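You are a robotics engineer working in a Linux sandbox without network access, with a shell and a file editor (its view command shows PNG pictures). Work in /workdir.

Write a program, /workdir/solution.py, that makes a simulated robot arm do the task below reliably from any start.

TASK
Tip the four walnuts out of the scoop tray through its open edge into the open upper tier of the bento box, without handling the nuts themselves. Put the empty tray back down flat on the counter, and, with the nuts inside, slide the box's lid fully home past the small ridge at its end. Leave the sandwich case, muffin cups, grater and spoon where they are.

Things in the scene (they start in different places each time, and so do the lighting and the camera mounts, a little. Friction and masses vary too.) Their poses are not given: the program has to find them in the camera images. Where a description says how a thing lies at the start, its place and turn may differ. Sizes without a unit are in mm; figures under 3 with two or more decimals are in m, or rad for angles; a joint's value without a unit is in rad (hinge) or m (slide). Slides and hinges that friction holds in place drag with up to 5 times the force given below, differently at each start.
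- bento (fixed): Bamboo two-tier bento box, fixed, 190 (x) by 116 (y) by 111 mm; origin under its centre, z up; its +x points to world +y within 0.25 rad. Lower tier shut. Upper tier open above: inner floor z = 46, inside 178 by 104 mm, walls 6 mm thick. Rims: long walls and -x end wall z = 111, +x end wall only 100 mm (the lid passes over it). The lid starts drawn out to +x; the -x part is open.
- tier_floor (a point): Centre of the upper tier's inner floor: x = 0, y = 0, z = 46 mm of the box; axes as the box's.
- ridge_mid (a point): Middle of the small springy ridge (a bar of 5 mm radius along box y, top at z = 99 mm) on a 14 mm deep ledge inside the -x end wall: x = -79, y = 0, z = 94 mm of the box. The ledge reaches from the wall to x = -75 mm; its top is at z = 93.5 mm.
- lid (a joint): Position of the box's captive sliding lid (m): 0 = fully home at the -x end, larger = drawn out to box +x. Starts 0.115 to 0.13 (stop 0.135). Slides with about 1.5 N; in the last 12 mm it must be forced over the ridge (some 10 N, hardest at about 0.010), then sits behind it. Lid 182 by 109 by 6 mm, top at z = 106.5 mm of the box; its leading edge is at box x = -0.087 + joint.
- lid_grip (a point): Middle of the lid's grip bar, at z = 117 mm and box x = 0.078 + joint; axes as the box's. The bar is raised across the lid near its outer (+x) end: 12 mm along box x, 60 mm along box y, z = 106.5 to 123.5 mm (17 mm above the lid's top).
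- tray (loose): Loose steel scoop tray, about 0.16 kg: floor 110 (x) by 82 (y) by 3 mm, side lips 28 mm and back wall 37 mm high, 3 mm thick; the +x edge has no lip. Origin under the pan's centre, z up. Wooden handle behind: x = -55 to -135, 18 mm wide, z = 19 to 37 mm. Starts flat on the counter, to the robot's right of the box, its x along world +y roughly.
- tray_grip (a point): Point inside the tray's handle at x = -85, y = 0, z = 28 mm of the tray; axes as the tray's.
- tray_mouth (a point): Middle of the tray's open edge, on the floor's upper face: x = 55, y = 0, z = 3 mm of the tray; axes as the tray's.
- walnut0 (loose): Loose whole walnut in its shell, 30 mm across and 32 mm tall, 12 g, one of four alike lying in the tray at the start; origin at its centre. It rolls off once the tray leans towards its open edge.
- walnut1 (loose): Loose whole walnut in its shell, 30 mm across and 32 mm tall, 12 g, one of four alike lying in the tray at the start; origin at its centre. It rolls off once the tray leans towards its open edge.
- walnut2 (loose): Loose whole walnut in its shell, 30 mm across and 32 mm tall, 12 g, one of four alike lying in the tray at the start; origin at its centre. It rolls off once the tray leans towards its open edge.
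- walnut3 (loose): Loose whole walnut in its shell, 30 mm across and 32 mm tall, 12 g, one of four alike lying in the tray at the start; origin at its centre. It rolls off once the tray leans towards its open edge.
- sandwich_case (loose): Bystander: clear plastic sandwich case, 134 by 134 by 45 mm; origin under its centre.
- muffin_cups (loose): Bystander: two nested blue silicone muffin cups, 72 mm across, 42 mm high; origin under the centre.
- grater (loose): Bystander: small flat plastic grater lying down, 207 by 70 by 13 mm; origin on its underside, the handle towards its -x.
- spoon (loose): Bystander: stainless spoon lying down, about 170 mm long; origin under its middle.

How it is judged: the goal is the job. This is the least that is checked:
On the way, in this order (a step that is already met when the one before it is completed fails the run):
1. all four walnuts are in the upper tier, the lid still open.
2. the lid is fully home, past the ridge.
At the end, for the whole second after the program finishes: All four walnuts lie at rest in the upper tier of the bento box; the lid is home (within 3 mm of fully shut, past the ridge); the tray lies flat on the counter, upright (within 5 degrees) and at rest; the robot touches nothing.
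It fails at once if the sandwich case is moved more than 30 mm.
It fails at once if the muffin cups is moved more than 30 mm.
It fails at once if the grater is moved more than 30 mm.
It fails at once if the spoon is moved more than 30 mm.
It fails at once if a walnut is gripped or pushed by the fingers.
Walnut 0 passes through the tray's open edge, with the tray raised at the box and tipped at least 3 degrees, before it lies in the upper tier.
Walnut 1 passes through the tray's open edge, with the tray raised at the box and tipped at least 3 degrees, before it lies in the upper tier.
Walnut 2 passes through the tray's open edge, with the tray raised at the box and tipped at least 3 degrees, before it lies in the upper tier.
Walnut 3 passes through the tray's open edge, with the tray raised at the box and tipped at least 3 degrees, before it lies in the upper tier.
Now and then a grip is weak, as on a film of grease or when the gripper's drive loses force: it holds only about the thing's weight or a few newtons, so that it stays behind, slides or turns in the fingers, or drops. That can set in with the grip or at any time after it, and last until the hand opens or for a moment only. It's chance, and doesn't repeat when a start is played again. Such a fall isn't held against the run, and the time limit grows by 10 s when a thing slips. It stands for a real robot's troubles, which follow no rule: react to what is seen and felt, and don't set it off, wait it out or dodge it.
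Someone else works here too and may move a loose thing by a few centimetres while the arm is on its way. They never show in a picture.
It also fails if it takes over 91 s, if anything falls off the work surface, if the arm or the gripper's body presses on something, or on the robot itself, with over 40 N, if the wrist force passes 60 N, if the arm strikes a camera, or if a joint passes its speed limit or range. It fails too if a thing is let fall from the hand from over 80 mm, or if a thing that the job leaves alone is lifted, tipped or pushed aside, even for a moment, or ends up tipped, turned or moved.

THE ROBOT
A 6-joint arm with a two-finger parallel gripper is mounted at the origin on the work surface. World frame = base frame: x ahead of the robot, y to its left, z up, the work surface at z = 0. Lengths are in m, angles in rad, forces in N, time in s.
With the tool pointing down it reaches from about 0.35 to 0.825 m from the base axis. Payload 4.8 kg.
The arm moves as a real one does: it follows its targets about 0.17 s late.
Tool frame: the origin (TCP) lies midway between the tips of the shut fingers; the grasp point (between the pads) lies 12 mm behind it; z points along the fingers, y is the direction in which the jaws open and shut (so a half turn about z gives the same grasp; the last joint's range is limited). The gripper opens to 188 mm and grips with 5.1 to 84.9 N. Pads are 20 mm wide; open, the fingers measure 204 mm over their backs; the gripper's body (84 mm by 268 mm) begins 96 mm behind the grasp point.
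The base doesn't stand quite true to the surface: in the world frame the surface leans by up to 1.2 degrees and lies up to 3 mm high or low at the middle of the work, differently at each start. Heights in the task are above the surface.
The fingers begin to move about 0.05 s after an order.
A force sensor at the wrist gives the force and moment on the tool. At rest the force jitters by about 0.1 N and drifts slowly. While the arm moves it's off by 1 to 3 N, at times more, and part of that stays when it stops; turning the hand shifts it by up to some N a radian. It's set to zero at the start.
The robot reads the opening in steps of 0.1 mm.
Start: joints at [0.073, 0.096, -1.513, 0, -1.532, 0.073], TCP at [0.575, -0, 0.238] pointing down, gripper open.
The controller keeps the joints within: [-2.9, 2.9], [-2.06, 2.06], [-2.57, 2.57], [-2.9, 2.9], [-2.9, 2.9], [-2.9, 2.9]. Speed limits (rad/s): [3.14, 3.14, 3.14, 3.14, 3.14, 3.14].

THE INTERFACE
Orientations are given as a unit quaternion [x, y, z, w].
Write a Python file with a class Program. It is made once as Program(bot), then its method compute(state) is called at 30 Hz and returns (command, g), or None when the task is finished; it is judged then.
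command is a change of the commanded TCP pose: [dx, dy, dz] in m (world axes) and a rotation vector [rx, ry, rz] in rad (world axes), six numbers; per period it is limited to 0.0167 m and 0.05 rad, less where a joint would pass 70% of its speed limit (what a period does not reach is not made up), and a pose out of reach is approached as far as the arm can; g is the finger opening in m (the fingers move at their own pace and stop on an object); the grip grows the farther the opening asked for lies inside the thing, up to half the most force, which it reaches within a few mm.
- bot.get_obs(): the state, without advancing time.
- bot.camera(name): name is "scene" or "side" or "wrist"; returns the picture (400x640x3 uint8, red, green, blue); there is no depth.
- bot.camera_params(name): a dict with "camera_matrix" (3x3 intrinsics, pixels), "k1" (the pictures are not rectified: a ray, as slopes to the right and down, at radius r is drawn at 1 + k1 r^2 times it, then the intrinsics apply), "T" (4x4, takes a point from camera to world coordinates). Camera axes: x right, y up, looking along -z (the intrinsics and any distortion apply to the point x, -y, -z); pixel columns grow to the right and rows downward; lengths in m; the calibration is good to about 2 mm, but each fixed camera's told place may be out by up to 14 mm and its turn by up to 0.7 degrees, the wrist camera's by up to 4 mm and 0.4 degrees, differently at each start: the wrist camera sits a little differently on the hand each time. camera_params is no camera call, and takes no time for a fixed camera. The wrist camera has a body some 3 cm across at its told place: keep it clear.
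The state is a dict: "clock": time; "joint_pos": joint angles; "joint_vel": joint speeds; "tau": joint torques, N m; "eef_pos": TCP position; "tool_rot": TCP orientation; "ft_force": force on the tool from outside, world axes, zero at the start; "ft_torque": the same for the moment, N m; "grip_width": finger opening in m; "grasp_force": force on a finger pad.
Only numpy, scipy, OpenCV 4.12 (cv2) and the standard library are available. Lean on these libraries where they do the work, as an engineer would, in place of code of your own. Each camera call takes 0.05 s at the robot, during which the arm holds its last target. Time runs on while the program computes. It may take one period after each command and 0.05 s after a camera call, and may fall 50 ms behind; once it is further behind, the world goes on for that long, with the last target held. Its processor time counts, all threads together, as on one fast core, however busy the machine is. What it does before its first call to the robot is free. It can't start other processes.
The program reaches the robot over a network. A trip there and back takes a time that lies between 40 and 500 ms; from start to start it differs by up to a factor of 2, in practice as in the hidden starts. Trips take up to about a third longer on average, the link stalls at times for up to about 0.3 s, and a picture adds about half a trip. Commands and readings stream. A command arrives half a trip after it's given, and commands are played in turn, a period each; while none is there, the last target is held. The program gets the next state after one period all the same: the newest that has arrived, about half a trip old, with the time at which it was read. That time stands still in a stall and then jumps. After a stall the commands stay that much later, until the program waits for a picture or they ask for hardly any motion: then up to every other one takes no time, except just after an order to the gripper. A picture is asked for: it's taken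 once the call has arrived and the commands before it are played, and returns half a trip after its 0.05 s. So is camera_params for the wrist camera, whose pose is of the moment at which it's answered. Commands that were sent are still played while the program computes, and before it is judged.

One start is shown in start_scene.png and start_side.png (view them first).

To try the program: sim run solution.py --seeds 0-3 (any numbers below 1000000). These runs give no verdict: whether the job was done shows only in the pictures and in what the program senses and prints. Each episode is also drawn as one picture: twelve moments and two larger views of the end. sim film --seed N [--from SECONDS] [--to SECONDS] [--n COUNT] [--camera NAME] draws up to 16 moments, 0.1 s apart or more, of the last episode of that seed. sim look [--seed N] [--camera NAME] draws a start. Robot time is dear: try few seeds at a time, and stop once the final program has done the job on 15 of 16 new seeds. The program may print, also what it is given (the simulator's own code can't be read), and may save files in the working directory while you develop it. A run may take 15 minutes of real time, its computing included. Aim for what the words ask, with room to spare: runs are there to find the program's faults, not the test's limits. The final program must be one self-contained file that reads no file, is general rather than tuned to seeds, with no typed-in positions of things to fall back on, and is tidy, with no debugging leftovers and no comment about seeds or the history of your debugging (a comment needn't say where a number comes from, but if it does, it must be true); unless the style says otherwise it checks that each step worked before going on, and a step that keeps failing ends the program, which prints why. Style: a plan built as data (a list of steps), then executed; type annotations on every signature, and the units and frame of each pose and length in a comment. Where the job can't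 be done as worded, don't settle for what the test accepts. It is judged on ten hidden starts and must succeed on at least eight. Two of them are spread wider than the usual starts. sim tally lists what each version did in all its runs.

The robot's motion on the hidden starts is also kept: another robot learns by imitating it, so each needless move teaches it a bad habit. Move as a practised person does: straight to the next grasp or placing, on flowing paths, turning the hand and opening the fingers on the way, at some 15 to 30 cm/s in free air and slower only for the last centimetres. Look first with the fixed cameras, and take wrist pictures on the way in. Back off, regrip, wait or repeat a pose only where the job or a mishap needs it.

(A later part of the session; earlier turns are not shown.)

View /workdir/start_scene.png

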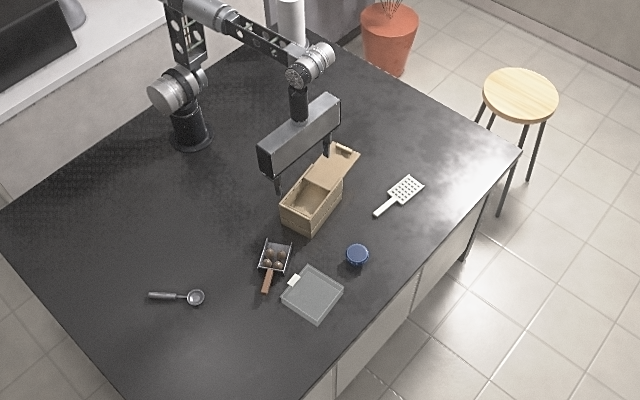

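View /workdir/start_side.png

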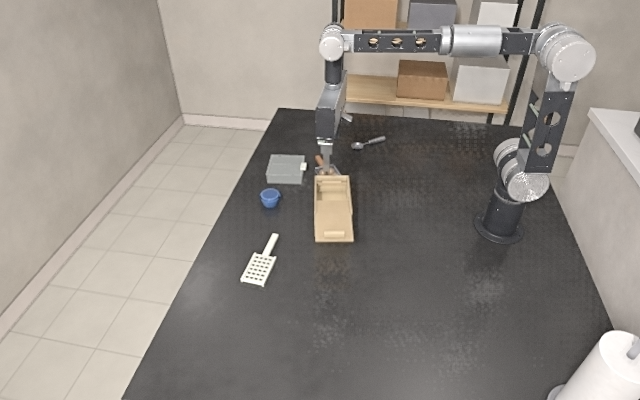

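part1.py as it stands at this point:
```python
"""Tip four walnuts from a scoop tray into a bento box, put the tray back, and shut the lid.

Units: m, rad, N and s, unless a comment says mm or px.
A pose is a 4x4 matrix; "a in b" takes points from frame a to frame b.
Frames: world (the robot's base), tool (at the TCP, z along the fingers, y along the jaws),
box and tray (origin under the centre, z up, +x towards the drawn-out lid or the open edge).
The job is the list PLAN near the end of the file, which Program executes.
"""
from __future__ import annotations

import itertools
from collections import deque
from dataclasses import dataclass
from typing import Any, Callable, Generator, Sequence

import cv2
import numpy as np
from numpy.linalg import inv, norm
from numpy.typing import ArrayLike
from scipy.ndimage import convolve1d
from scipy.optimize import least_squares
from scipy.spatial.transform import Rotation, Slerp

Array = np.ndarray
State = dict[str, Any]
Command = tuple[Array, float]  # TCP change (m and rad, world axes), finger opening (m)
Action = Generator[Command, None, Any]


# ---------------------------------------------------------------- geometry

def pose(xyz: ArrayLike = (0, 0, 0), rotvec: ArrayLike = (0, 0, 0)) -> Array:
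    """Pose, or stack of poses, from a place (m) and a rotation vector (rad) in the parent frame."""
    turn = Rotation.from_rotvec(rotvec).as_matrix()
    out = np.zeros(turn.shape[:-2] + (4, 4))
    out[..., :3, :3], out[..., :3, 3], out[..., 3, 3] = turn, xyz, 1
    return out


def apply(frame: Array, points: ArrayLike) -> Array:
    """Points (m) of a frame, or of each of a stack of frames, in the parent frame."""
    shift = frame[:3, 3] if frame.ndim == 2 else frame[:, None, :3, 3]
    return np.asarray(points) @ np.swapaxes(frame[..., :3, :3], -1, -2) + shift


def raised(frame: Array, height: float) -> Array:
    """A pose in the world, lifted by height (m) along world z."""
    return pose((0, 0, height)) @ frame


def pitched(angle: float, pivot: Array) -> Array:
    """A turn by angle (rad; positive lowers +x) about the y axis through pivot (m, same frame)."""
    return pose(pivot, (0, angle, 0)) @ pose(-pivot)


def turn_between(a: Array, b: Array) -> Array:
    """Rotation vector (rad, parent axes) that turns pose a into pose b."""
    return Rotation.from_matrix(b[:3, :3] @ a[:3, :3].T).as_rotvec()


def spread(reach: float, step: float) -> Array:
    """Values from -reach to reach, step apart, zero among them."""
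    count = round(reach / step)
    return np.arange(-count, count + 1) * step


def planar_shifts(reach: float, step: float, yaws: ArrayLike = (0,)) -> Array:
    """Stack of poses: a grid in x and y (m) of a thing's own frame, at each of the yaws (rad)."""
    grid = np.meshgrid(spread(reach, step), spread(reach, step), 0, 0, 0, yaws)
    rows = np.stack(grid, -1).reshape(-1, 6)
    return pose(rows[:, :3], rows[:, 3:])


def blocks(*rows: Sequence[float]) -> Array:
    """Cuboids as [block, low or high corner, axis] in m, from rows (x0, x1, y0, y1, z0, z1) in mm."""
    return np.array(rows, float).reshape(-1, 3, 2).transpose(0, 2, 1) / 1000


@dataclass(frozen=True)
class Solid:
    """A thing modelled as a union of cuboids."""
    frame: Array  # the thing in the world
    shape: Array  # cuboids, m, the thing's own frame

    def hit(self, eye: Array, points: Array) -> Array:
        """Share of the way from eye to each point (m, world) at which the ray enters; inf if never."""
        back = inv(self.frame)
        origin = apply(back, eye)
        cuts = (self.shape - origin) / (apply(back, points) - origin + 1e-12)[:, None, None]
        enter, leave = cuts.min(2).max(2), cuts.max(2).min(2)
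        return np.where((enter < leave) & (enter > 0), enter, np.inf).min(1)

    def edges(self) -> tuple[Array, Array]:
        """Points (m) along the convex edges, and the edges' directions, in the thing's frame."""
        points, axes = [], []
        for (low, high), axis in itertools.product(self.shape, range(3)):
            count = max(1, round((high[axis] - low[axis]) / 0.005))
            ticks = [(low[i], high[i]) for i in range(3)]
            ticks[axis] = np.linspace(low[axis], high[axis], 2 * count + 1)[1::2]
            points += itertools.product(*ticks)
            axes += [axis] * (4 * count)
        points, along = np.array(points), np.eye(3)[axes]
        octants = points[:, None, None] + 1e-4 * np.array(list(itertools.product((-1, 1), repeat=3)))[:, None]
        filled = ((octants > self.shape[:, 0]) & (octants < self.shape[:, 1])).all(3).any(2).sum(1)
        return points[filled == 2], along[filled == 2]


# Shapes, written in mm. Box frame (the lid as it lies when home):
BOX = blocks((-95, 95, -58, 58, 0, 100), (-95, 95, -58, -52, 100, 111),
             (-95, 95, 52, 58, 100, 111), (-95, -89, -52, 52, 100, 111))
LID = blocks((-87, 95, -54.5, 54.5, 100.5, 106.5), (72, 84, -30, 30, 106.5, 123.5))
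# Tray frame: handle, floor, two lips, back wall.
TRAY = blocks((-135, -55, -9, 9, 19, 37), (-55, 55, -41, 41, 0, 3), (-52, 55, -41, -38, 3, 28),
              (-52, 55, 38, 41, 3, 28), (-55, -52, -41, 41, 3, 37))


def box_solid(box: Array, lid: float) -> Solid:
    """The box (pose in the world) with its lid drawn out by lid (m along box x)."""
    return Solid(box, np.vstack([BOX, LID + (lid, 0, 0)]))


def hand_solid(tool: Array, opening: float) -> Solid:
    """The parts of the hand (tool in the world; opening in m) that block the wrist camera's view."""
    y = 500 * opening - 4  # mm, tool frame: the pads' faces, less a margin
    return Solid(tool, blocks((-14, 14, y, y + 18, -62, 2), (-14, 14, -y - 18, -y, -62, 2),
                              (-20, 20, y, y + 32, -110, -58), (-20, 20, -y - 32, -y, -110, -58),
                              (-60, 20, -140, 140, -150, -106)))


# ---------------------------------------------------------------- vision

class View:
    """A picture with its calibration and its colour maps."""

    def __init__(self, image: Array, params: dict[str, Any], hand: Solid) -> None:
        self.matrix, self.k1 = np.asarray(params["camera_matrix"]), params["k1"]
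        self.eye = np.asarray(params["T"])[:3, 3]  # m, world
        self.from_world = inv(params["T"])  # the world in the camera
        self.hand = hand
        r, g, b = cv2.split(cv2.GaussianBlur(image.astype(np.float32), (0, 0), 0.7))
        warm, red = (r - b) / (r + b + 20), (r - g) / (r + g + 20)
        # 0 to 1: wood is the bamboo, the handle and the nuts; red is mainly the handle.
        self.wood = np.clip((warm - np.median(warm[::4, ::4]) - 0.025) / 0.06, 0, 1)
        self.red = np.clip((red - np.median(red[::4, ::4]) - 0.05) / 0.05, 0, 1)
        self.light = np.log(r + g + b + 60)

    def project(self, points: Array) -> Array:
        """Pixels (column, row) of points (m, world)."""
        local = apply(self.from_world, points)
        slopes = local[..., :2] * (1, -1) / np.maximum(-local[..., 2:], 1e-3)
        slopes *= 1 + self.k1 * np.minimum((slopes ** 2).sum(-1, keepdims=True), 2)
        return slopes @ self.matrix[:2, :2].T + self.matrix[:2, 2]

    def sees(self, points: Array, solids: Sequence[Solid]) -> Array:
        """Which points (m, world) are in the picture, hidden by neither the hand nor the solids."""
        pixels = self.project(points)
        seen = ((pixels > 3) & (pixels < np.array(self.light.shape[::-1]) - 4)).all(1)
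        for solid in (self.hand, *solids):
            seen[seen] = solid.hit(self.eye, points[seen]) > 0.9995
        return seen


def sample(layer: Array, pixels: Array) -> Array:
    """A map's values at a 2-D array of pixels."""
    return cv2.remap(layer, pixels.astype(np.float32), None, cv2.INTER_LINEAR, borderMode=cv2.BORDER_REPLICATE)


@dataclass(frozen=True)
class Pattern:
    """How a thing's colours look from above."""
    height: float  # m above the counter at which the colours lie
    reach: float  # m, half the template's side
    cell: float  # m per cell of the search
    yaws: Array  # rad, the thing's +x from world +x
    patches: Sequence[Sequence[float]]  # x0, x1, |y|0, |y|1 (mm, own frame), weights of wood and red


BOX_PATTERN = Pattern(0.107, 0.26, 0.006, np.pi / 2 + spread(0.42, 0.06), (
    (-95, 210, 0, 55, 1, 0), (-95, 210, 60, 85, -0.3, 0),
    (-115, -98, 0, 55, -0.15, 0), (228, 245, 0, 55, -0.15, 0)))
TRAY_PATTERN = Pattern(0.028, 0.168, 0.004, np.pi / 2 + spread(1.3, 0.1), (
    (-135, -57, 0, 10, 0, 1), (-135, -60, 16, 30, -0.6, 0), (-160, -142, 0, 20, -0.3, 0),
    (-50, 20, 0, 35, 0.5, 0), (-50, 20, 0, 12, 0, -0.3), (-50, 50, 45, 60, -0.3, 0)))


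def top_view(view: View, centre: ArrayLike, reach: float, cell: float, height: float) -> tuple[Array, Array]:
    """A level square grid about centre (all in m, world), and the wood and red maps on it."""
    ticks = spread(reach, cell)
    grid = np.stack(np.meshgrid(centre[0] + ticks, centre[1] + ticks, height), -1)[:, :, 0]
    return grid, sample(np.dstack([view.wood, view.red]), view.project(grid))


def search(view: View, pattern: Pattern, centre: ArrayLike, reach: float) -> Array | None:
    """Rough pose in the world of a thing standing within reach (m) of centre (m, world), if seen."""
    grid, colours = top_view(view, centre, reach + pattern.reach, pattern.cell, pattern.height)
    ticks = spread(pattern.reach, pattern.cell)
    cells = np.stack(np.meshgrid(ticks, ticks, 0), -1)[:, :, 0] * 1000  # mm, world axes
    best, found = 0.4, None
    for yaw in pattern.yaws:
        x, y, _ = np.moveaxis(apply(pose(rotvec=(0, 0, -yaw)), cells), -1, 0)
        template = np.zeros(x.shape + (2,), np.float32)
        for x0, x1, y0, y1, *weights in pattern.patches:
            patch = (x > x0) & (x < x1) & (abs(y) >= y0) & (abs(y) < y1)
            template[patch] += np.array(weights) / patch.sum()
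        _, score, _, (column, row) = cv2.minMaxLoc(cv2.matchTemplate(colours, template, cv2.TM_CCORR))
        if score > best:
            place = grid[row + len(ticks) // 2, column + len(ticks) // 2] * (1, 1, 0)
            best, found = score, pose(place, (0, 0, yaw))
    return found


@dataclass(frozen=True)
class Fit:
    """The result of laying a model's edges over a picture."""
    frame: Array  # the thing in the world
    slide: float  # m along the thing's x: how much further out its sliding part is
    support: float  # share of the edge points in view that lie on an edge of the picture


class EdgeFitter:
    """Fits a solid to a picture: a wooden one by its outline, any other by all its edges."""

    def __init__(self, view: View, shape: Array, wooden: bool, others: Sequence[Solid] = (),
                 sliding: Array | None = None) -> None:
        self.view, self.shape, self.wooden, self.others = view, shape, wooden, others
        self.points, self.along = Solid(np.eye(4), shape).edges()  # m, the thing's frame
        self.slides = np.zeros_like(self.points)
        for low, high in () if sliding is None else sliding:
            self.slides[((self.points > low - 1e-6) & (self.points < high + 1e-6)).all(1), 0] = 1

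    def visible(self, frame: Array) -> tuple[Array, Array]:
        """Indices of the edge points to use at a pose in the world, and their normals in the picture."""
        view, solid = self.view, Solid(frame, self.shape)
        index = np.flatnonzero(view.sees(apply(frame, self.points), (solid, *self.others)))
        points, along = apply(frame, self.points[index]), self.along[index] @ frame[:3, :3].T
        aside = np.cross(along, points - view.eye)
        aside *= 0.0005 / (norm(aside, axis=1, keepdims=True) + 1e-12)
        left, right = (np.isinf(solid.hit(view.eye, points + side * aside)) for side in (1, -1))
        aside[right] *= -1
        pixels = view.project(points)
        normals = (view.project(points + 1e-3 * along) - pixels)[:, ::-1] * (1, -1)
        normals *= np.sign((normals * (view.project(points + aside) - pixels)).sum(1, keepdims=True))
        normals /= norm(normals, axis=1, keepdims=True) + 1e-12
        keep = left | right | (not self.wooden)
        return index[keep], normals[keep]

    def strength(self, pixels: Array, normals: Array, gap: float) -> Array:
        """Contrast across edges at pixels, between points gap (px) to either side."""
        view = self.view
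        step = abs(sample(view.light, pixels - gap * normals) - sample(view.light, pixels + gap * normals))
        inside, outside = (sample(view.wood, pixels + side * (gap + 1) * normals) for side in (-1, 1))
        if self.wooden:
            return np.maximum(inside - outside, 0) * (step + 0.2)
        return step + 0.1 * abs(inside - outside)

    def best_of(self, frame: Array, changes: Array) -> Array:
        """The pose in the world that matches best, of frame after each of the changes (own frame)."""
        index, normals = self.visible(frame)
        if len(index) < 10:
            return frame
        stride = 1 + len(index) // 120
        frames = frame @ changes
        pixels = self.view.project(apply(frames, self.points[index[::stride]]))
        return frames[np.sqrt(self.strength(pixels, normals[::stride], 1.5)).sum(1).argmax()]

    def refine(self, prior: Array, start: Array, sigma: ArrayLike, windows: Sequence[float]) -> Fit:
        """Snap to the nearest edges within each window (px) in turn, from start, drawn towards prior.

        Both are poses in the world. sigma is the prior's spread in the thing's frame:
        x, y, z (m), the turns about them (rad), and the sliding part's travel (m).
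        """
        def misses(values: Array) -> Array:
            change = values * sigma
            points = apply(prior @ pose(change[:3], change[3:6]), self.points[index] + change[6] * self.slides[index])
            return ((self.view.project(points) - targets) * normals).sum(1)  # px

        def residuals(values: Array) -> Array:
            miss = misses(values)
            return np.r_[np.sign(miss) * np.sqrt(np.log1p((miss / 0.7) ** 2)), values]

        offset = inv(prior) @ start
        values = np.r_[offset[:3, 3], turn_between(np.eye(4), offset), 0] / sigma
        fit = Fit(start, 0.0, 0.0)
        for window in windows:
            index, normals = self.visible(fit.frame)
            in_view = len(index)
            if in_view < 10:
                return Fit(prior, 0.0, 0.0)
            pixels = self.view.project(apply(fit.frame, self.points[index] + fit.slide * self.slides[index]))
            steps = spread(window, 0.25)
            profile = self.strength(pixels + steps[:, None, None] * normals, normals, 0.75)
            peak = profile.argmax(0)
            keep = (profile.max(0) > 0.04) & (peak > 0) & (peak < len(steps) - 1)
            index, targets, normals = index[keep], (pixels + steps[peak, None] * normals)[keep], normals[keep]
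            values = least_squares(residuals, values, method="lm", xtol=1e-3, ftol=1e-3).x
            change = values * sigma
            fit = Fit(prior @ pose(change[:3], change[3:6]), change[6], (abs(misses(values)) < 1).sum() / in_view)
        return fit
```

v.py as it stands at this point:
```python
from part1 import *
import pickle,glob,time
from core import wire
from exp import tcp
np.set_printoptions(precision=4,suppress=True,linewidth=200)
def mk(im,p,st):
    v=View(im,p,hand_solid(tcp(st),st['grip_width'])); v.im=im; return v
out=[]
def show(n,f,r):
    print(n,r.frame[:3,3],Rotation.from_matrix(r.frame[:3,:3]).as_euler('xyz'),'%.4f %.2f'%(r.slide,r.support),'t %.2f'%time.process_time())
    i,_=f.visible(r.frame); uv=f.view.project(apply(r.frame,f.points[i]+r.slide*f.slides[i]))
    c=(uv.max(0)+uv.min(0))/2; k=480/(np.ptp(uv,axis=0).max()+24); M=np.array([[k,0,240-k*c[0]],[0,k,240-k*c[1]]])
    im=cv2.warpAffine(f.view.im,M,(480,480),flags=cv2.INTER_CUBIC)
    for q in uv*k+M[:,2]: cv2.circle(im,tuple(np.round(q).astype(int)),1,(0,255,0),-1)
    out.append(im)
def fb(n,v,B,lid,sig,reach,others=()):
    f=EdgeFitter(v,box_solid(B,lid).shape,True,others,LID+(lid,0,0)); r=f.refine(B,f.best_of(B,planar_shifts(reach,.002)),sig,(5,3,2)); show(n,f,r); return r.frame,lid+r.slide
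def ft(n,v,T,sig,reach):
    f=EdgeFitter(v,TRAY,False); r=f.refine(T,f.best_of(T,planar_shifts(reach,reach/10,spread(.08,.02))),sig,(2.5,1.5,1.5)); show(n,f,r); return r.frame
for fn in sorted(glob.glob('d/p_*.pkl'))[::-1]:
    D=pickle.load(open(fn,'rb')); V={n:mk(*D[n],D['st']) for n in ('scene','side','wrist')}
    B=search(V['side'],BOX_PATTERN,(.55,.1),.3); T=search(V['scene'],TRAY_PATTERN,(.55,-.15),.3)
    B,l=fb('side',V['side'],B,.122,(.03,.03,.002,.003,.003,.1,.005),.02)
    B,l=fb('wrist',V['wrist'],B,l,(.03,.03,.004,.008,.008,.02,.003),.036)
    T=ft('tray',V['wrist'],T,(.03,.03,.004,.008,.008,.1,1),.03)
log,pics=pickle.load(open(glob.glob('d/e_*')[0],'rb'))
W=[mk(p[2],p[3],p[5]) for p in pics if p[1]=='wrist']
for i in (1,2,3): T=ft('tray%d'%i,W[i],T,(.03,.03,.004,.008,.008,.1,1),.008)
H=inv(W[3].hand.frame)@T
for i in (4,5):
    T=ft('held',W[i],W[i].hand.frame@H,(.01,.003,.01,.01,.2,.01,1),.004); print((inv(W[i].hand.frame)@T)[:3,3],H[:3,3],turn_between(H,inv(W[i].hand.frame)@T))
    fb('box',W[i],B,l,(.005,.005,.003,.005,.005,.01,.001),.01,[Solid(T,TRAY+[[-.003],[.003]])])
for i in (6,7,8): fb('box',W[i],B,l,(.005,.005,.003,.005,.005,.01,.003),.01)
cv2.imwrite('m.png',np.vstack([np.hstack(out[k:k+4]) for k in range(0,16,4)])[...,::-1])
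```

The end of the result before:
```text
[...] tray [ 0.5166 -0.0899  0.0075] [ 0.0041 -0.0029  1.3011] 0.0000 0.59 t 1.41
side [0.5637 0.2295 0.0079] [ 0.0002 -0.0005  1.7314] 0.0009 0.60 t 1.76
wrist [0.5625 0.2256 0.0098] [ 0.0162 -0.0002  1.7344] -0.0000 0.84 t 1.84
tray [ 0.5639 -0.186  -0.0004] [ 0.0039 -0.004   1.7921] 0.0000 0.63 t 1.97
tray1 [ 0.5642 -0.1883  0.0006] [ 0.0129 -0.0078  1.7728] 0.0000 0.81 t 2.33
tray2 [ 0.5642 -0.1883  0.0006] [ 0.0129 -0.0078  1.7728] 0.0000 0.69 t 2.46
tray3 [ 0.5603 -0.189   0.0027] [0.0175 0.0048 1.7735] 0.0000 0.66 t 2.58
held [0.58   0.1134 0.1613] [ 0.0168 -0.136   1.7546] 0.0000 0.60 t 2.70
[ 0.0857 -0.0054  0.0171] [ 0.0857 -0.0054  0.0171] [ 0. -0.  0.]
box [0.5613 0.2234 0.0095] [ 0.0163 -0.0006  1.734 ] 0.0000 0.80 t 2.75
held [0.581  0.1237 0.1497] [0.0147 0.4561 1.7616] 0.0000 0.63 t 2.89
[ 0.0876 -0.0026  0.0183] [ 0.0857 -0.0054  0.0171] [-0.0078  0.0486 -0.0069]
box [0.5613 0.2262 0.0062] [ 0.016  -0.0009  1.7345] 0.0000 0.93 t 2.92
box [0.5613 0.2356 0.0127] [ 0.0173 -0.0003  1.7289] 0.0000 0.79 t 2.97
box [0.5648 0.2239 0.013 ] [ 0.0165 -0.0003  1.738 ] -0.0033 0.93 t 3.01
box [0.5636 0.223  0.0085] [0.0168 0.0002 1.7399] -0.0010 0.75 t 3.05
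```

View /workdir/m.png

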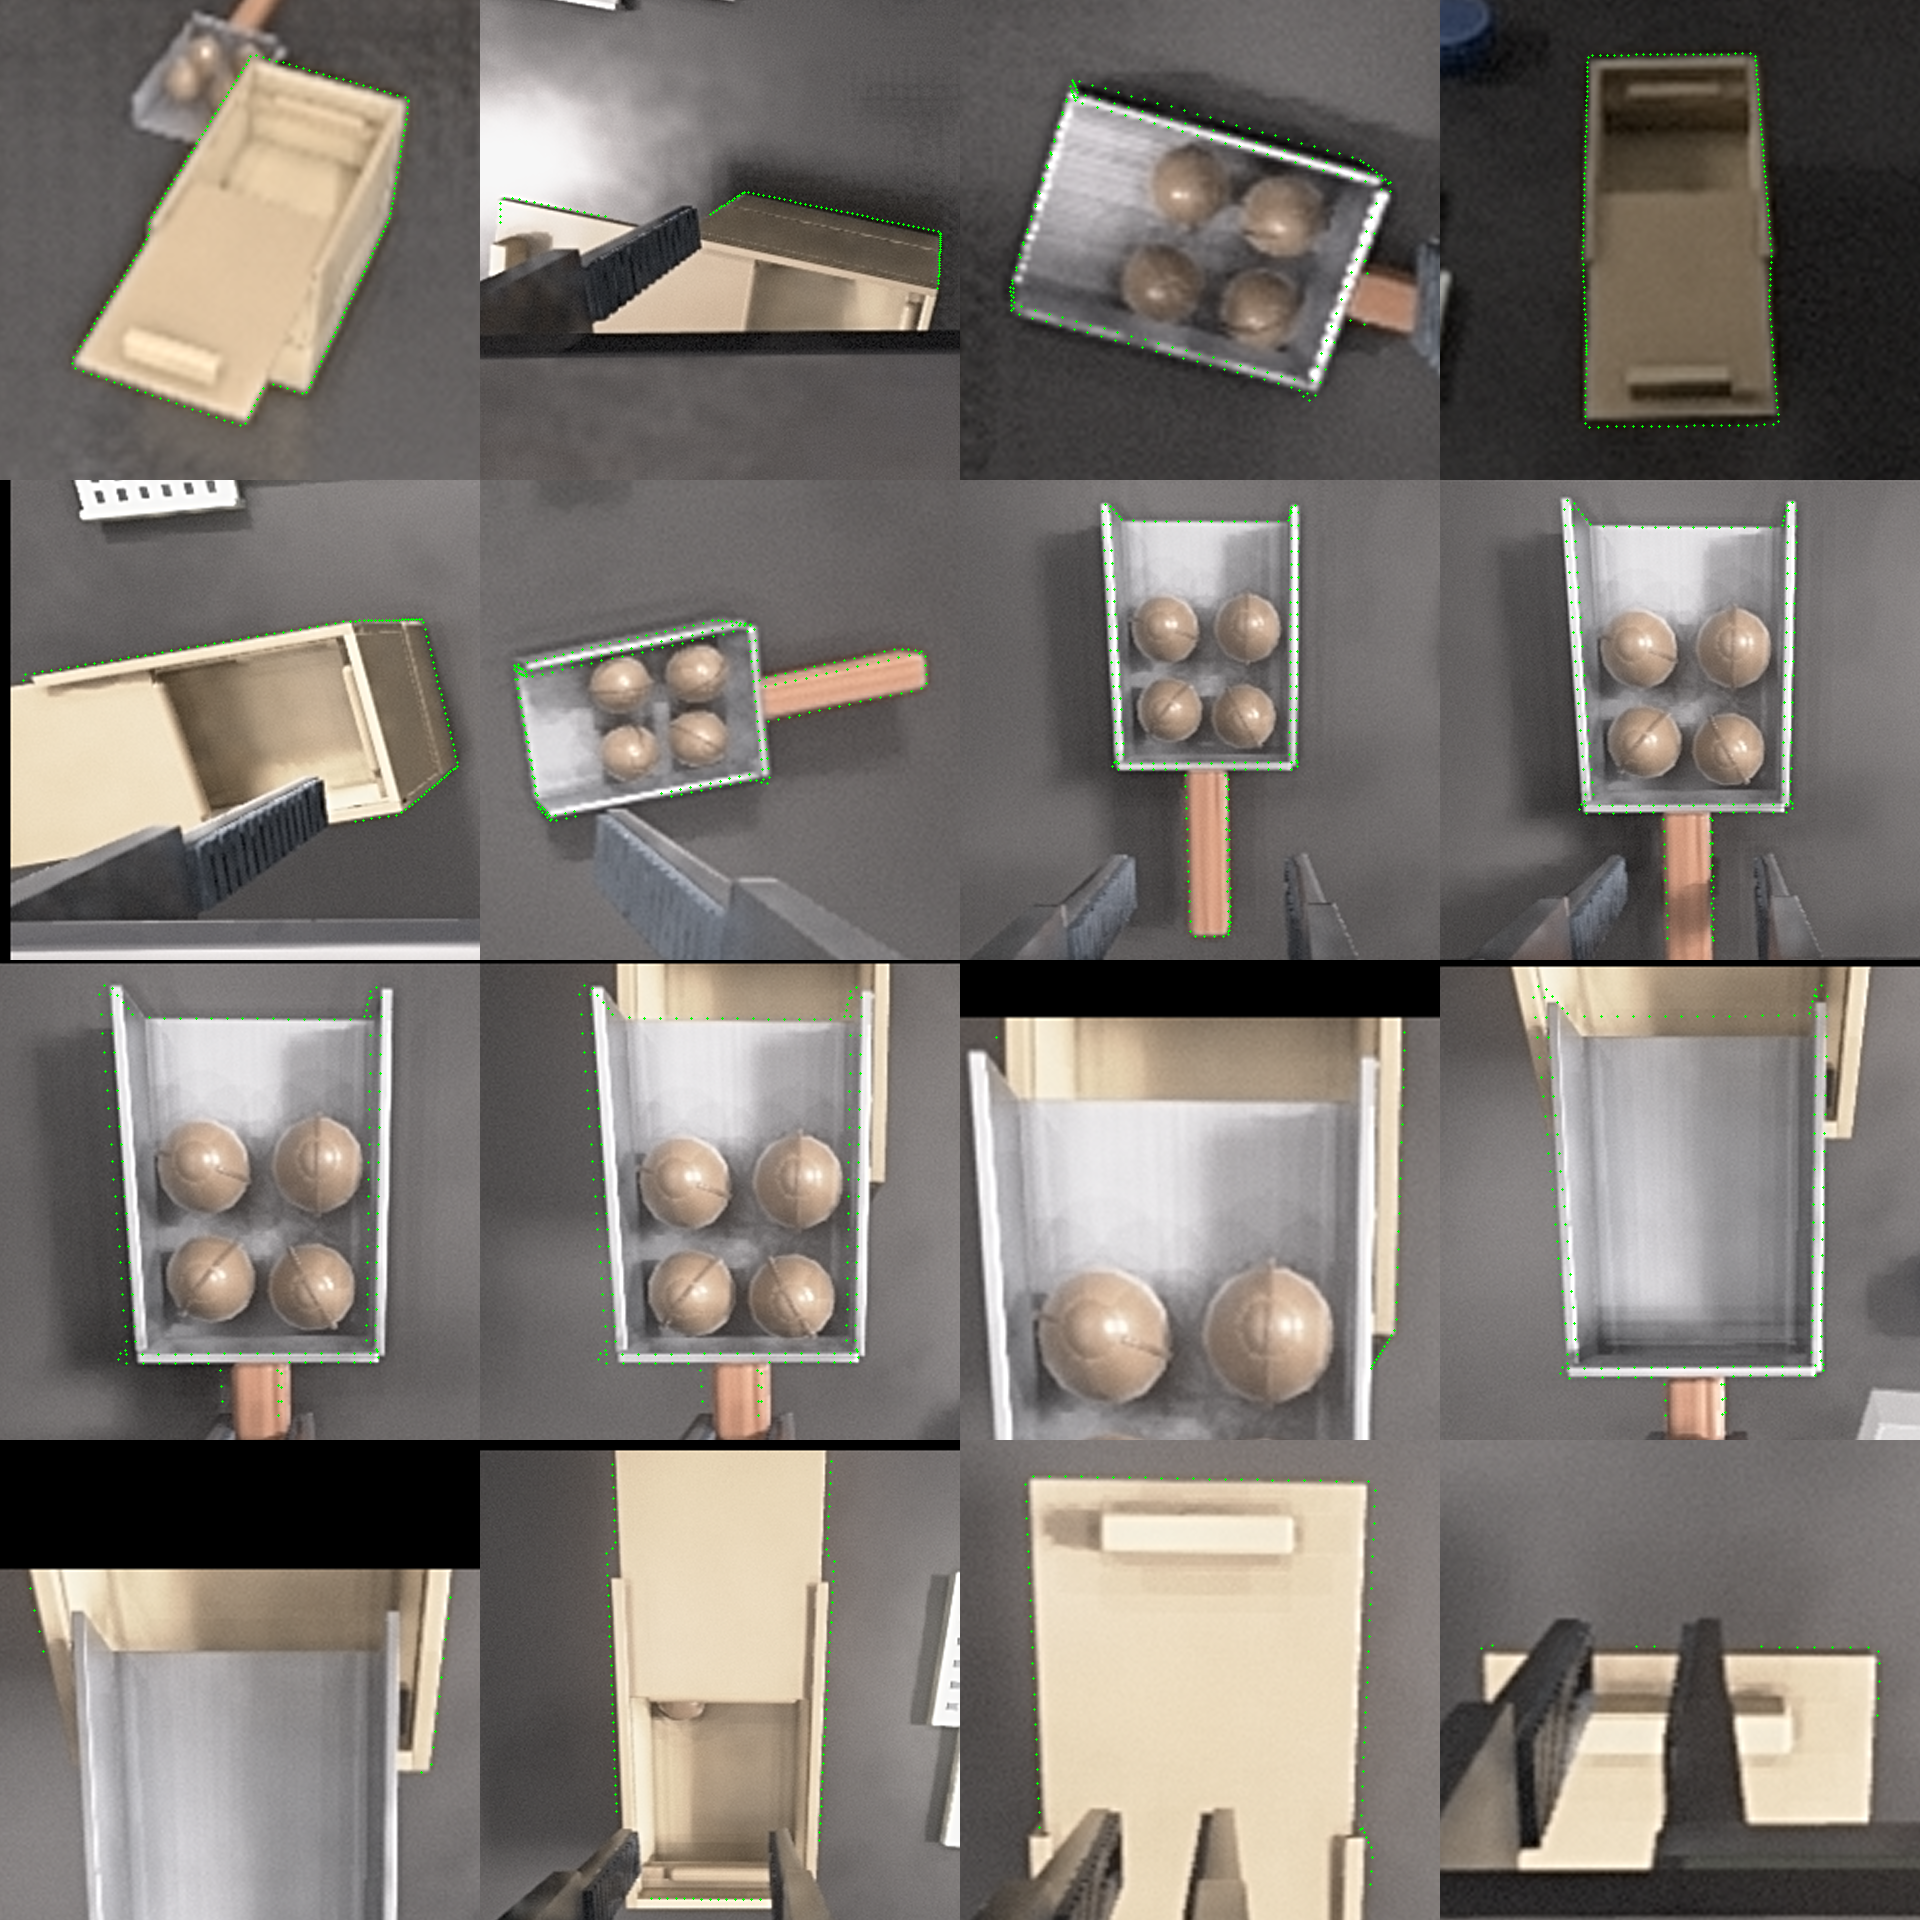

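```bash
cd /workdir; python3 - <<'E'
s=open('part1.py').read()
a=s.index('BOX = blocks'); b=s.index('LID = blocks')
s=s[:a]+'''BOX = blocks((-95, 95, -58, 58, 0, 46), (-95, 95, -58, -52, 46, 111), (-95, 95, 52, 58, 46, 111),
             (-95, -89, -52, 52, 46, 111), (89, 95, -52, 52, 46, 100.5))
'''+s[b:]
s=s.replace('''        self.light = np.log(r + g + b + 60)
''','''        light = (r + g + b) / 3
        self.tone = np.dstack([light, 1.5 * (r - b)]) / (cv2.blur(light, (61, 61)) + 30)[..., None]
''').replace('self.light.shape','self.wood.shape')
a=s.index('class EdgeFitter'); b=s.index('    def refine')
s=s[:a]+'''class EdgeFitter:
    """Fits the edges of a shape to a picture."""

    def __init__(self, view: View, shape: Array, wooden: Array, sliding: Array, others: Sequence[Solid]) -> None:
        """shape, and its wooden and sliding parts, are cuboids (m, own frame); others may hide it."""
        def within(part: Array) -> Array:
            points = self.points[:, None]
            return ((points > part[:, 0] - 1e-6) & (points < part[:, 1] + 1e-6)).all(2).any(1)

        self.view, self.shape, self.others = view, shape, others
        self.points, self.along = Solid(np.eye(4), shape).edges()  # m, the thing's frame
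        self.wooden = within(wooden)
        self.slides = np.outer(within(sliding), (1, 0, 0))

    def visible(self, frame: Array) -> tuple[Array, Array, Array]:
        """At a pose in the world: the edge points in view, their normals (px), and which outline wood."""
        view, solid = self.view, Solid(frame, self.shape)
        index = np.flatnonzero(view.sees(apply(frame, self.points), (solid, *self.others)))
        points, along = apply(frame, self.points[index]), self.along[index] @ frame[:3, :3].T
        aside = np.cross(along, points - view.eye)
        aside *= 0.0005 / (norm(aside, axis=1, keepdims=True) + 1e-12)
        left, right = (np.isinf(solid.hit(view.eye, points + side * aside)) for side in (1, -1))
        aside[right] *= -1
        pixels = view.project(points)
        normals = (view.project(points + 1e-3 * along) - pixels)[:, ::-1] * (1, -1)
        normals *= np.sign((normals * (view.project(points + aside) - pixels)).sum(1, keepdims=True))
        normals /= norm(normals, axis=1, keepdims=True) + 1e-12
        return index, normals, (left | right) & self.wooden[index]

    def strength(self, pixels: Array, normals: Array, outline: Array, gap: float) -> Array:
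        """Contrast between points gap (px) to either side of pixels; an outline needs wood inside."""
        def fall(layer: Array, reach: float) -> Array:
            return sample(layer, pixels - reach * normals) - sample(layer, pixels + reach * normals)

        weight = np.where(outline, 0.3 + 2 * np.maximum(fall(self.view.wood, 3), 0), 1)
        return norm(fall(self.view.tone, gap), axis=-1) * weight

    def best_of(self, frame: Array, changes: Array) -> Array:
        """The pose in the world that matches best, of frame after each of the changes (own frame)."""
        index, normals, outline = self.visible(frame)
        if len(index) < 10:
            return frame
        some = slice(None, None, 1 + len(index) // 120)
        frames = frame @ changes
        pixels = self.view.project(apply(frames, self.points[index[some]]))
        match = np.tanh(2 * self.strength(pixels, normals[some], outline[some], 1.25))
        return frames[(match @ (1 + outline[some])).argmax()]

'''+s[b:]
s=s.replace('index, normals = self.visible(fit','index, normals, outline = self.visible(fit').replace('normals, normals, 0.75','normals, normals, outline, 0.75').replace('> 0.04)','> 0.06)').replace('method="lm", xtol=1e-3, ftol=1e-3','x_scale="jac", ftol=1e-3, max_nfev=12')
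# solve for the step from the current values, so that the solver starts from zero
s=s.replace('''        def residuals(values: Array) -> Array:
            miss = misses(values)
            return np.r_[np.sign(miss) * np.sqrt(np.log1p((miss / 0.7) ** 2)), values]

''','')
s=s.replace('''            values = least_squares(residuals, values, x_scale="jac", ftol=1e-3, max_nfev=12).x
''','''            miss, slope, step = misses(values), approx_fprime(values, misses, 1e-4).reshape(-1, 7), np.zeros(7)
            for scale in np.geomspace(window, 0.6, 5):  # px: the robust weights tighten
                weight = 1.5 / (1 + ((miss + slope @ step) / scale) ** 2)
                step = np.linalg.lstsq(np.vstack([slope * weight[:, None], np.eye(7)]),
                                       -np.r_[miss * weight, values])[0]
            values = values + step
''').replace('import least_squares','import approx_fprime')
open('part1.py','w').write(s)
s=open('v.py').read()
s=s.replace('i,_=f.vis','i,_,_=f.vis').replace('.shape,True,others,LID+(lid,0,0))','.shape,box_solid(B,lid).shape,LID+(lid,0,0),others)').replace('TRAY,False)','TRAY,TRAY[:1],TRAY[:0],())').replace('(5,3,2)','(4,3,2,1.5)').replace('(2.5,1.5,1.5)','(2.5,2,1.5,1.5)')
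open('v.py','w').write(s)
E
OMP_NUM_THREADS=1 python3 v.py
```

View /workdir/m.png

```text
side [ 0.4433  0.1125 -0.0002] [-0.0007 -0.0001  1.3299] 0.0045 0.65 t 1.30
wrist [0.4425 0.1022 0.0063] [ 0.0124 -0.0144  1.3396] 0.0020 0.89 t 1.40
tray [ 0.5159 -0.0903  0.0052] [ 0.0009 -0.0018  1.3049] 0.0000 0.59 t 1.63
side [0.5633 0.2248 0.0025] [ 0.0008 -0.0012  1.7267] -0.0003 0.76 t 1.99
wrist [0.5613 0.2291 0.0048] [ 0.0122 -0.0186  1.7394] -0.0046 0.85 t 2.08
tray [ 0.5661 -0.1855 -0.0006] [ 0.0062 -0.0029  1.7715] 0.0000 0.68 t 2.23
tray1 [ 0.5643 -0.1884  0.0008] [ 0.0109 -0.0049  1.7725] 0.0000 0.91 t 2.60
tray2 [ 0.5636 -0.1882  0.0014] [ 0.0153 -0.0016  1.7717] 0.0000 0.91 t 2.72
tray3 [ 0.5635 -0.1883  0.0019] [0.0161 0.0017 1.7722] 0.0000 0.93 t 2.82
held [0.5832 0.1141 0.1596] [ 0.0218 -0.136   1.7543] 0.0000 0.91 t 2.93
[ 0.0855 -0.0022  0.0189] [ 0.0858 -0.0022  0.0179] [ 0.0063 -0.0031 -0.0009]
box [0.5616 0.227  0.0007] [ 0.0121 -0.0191  1.7368] 0.0000 0.96 t 2.97
held [0.5812 0.1233 0.149 ] [0.0182 0.4542 1.7625] 0.0000 0.64 t 3.08
[ 0.0875 -0.0025  0.019 ] [ 0.0858 -0.0022  0.0179] [-0.0033  0.0474 -0.009 ]
box [0.561  0.2271 0.0039] [ 0.0119 -0.0188  1.7391] 0.0000 1.00 t 3.12
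box [0.5634 0.2256 0.0018] [ 0.0129 -0.0125  1.7393] 0.0008 0.89 t 3.17
box [0.5635 0.2265 0.001 ] [ 0.0117 -0.0157  1.7383] 0.0014 0.86 t 3.22
box [0.5626 0.2281 0.005 ] [ 0.0126 -0.0189  1.7422] -0.0005 0.76 t 3.25
```

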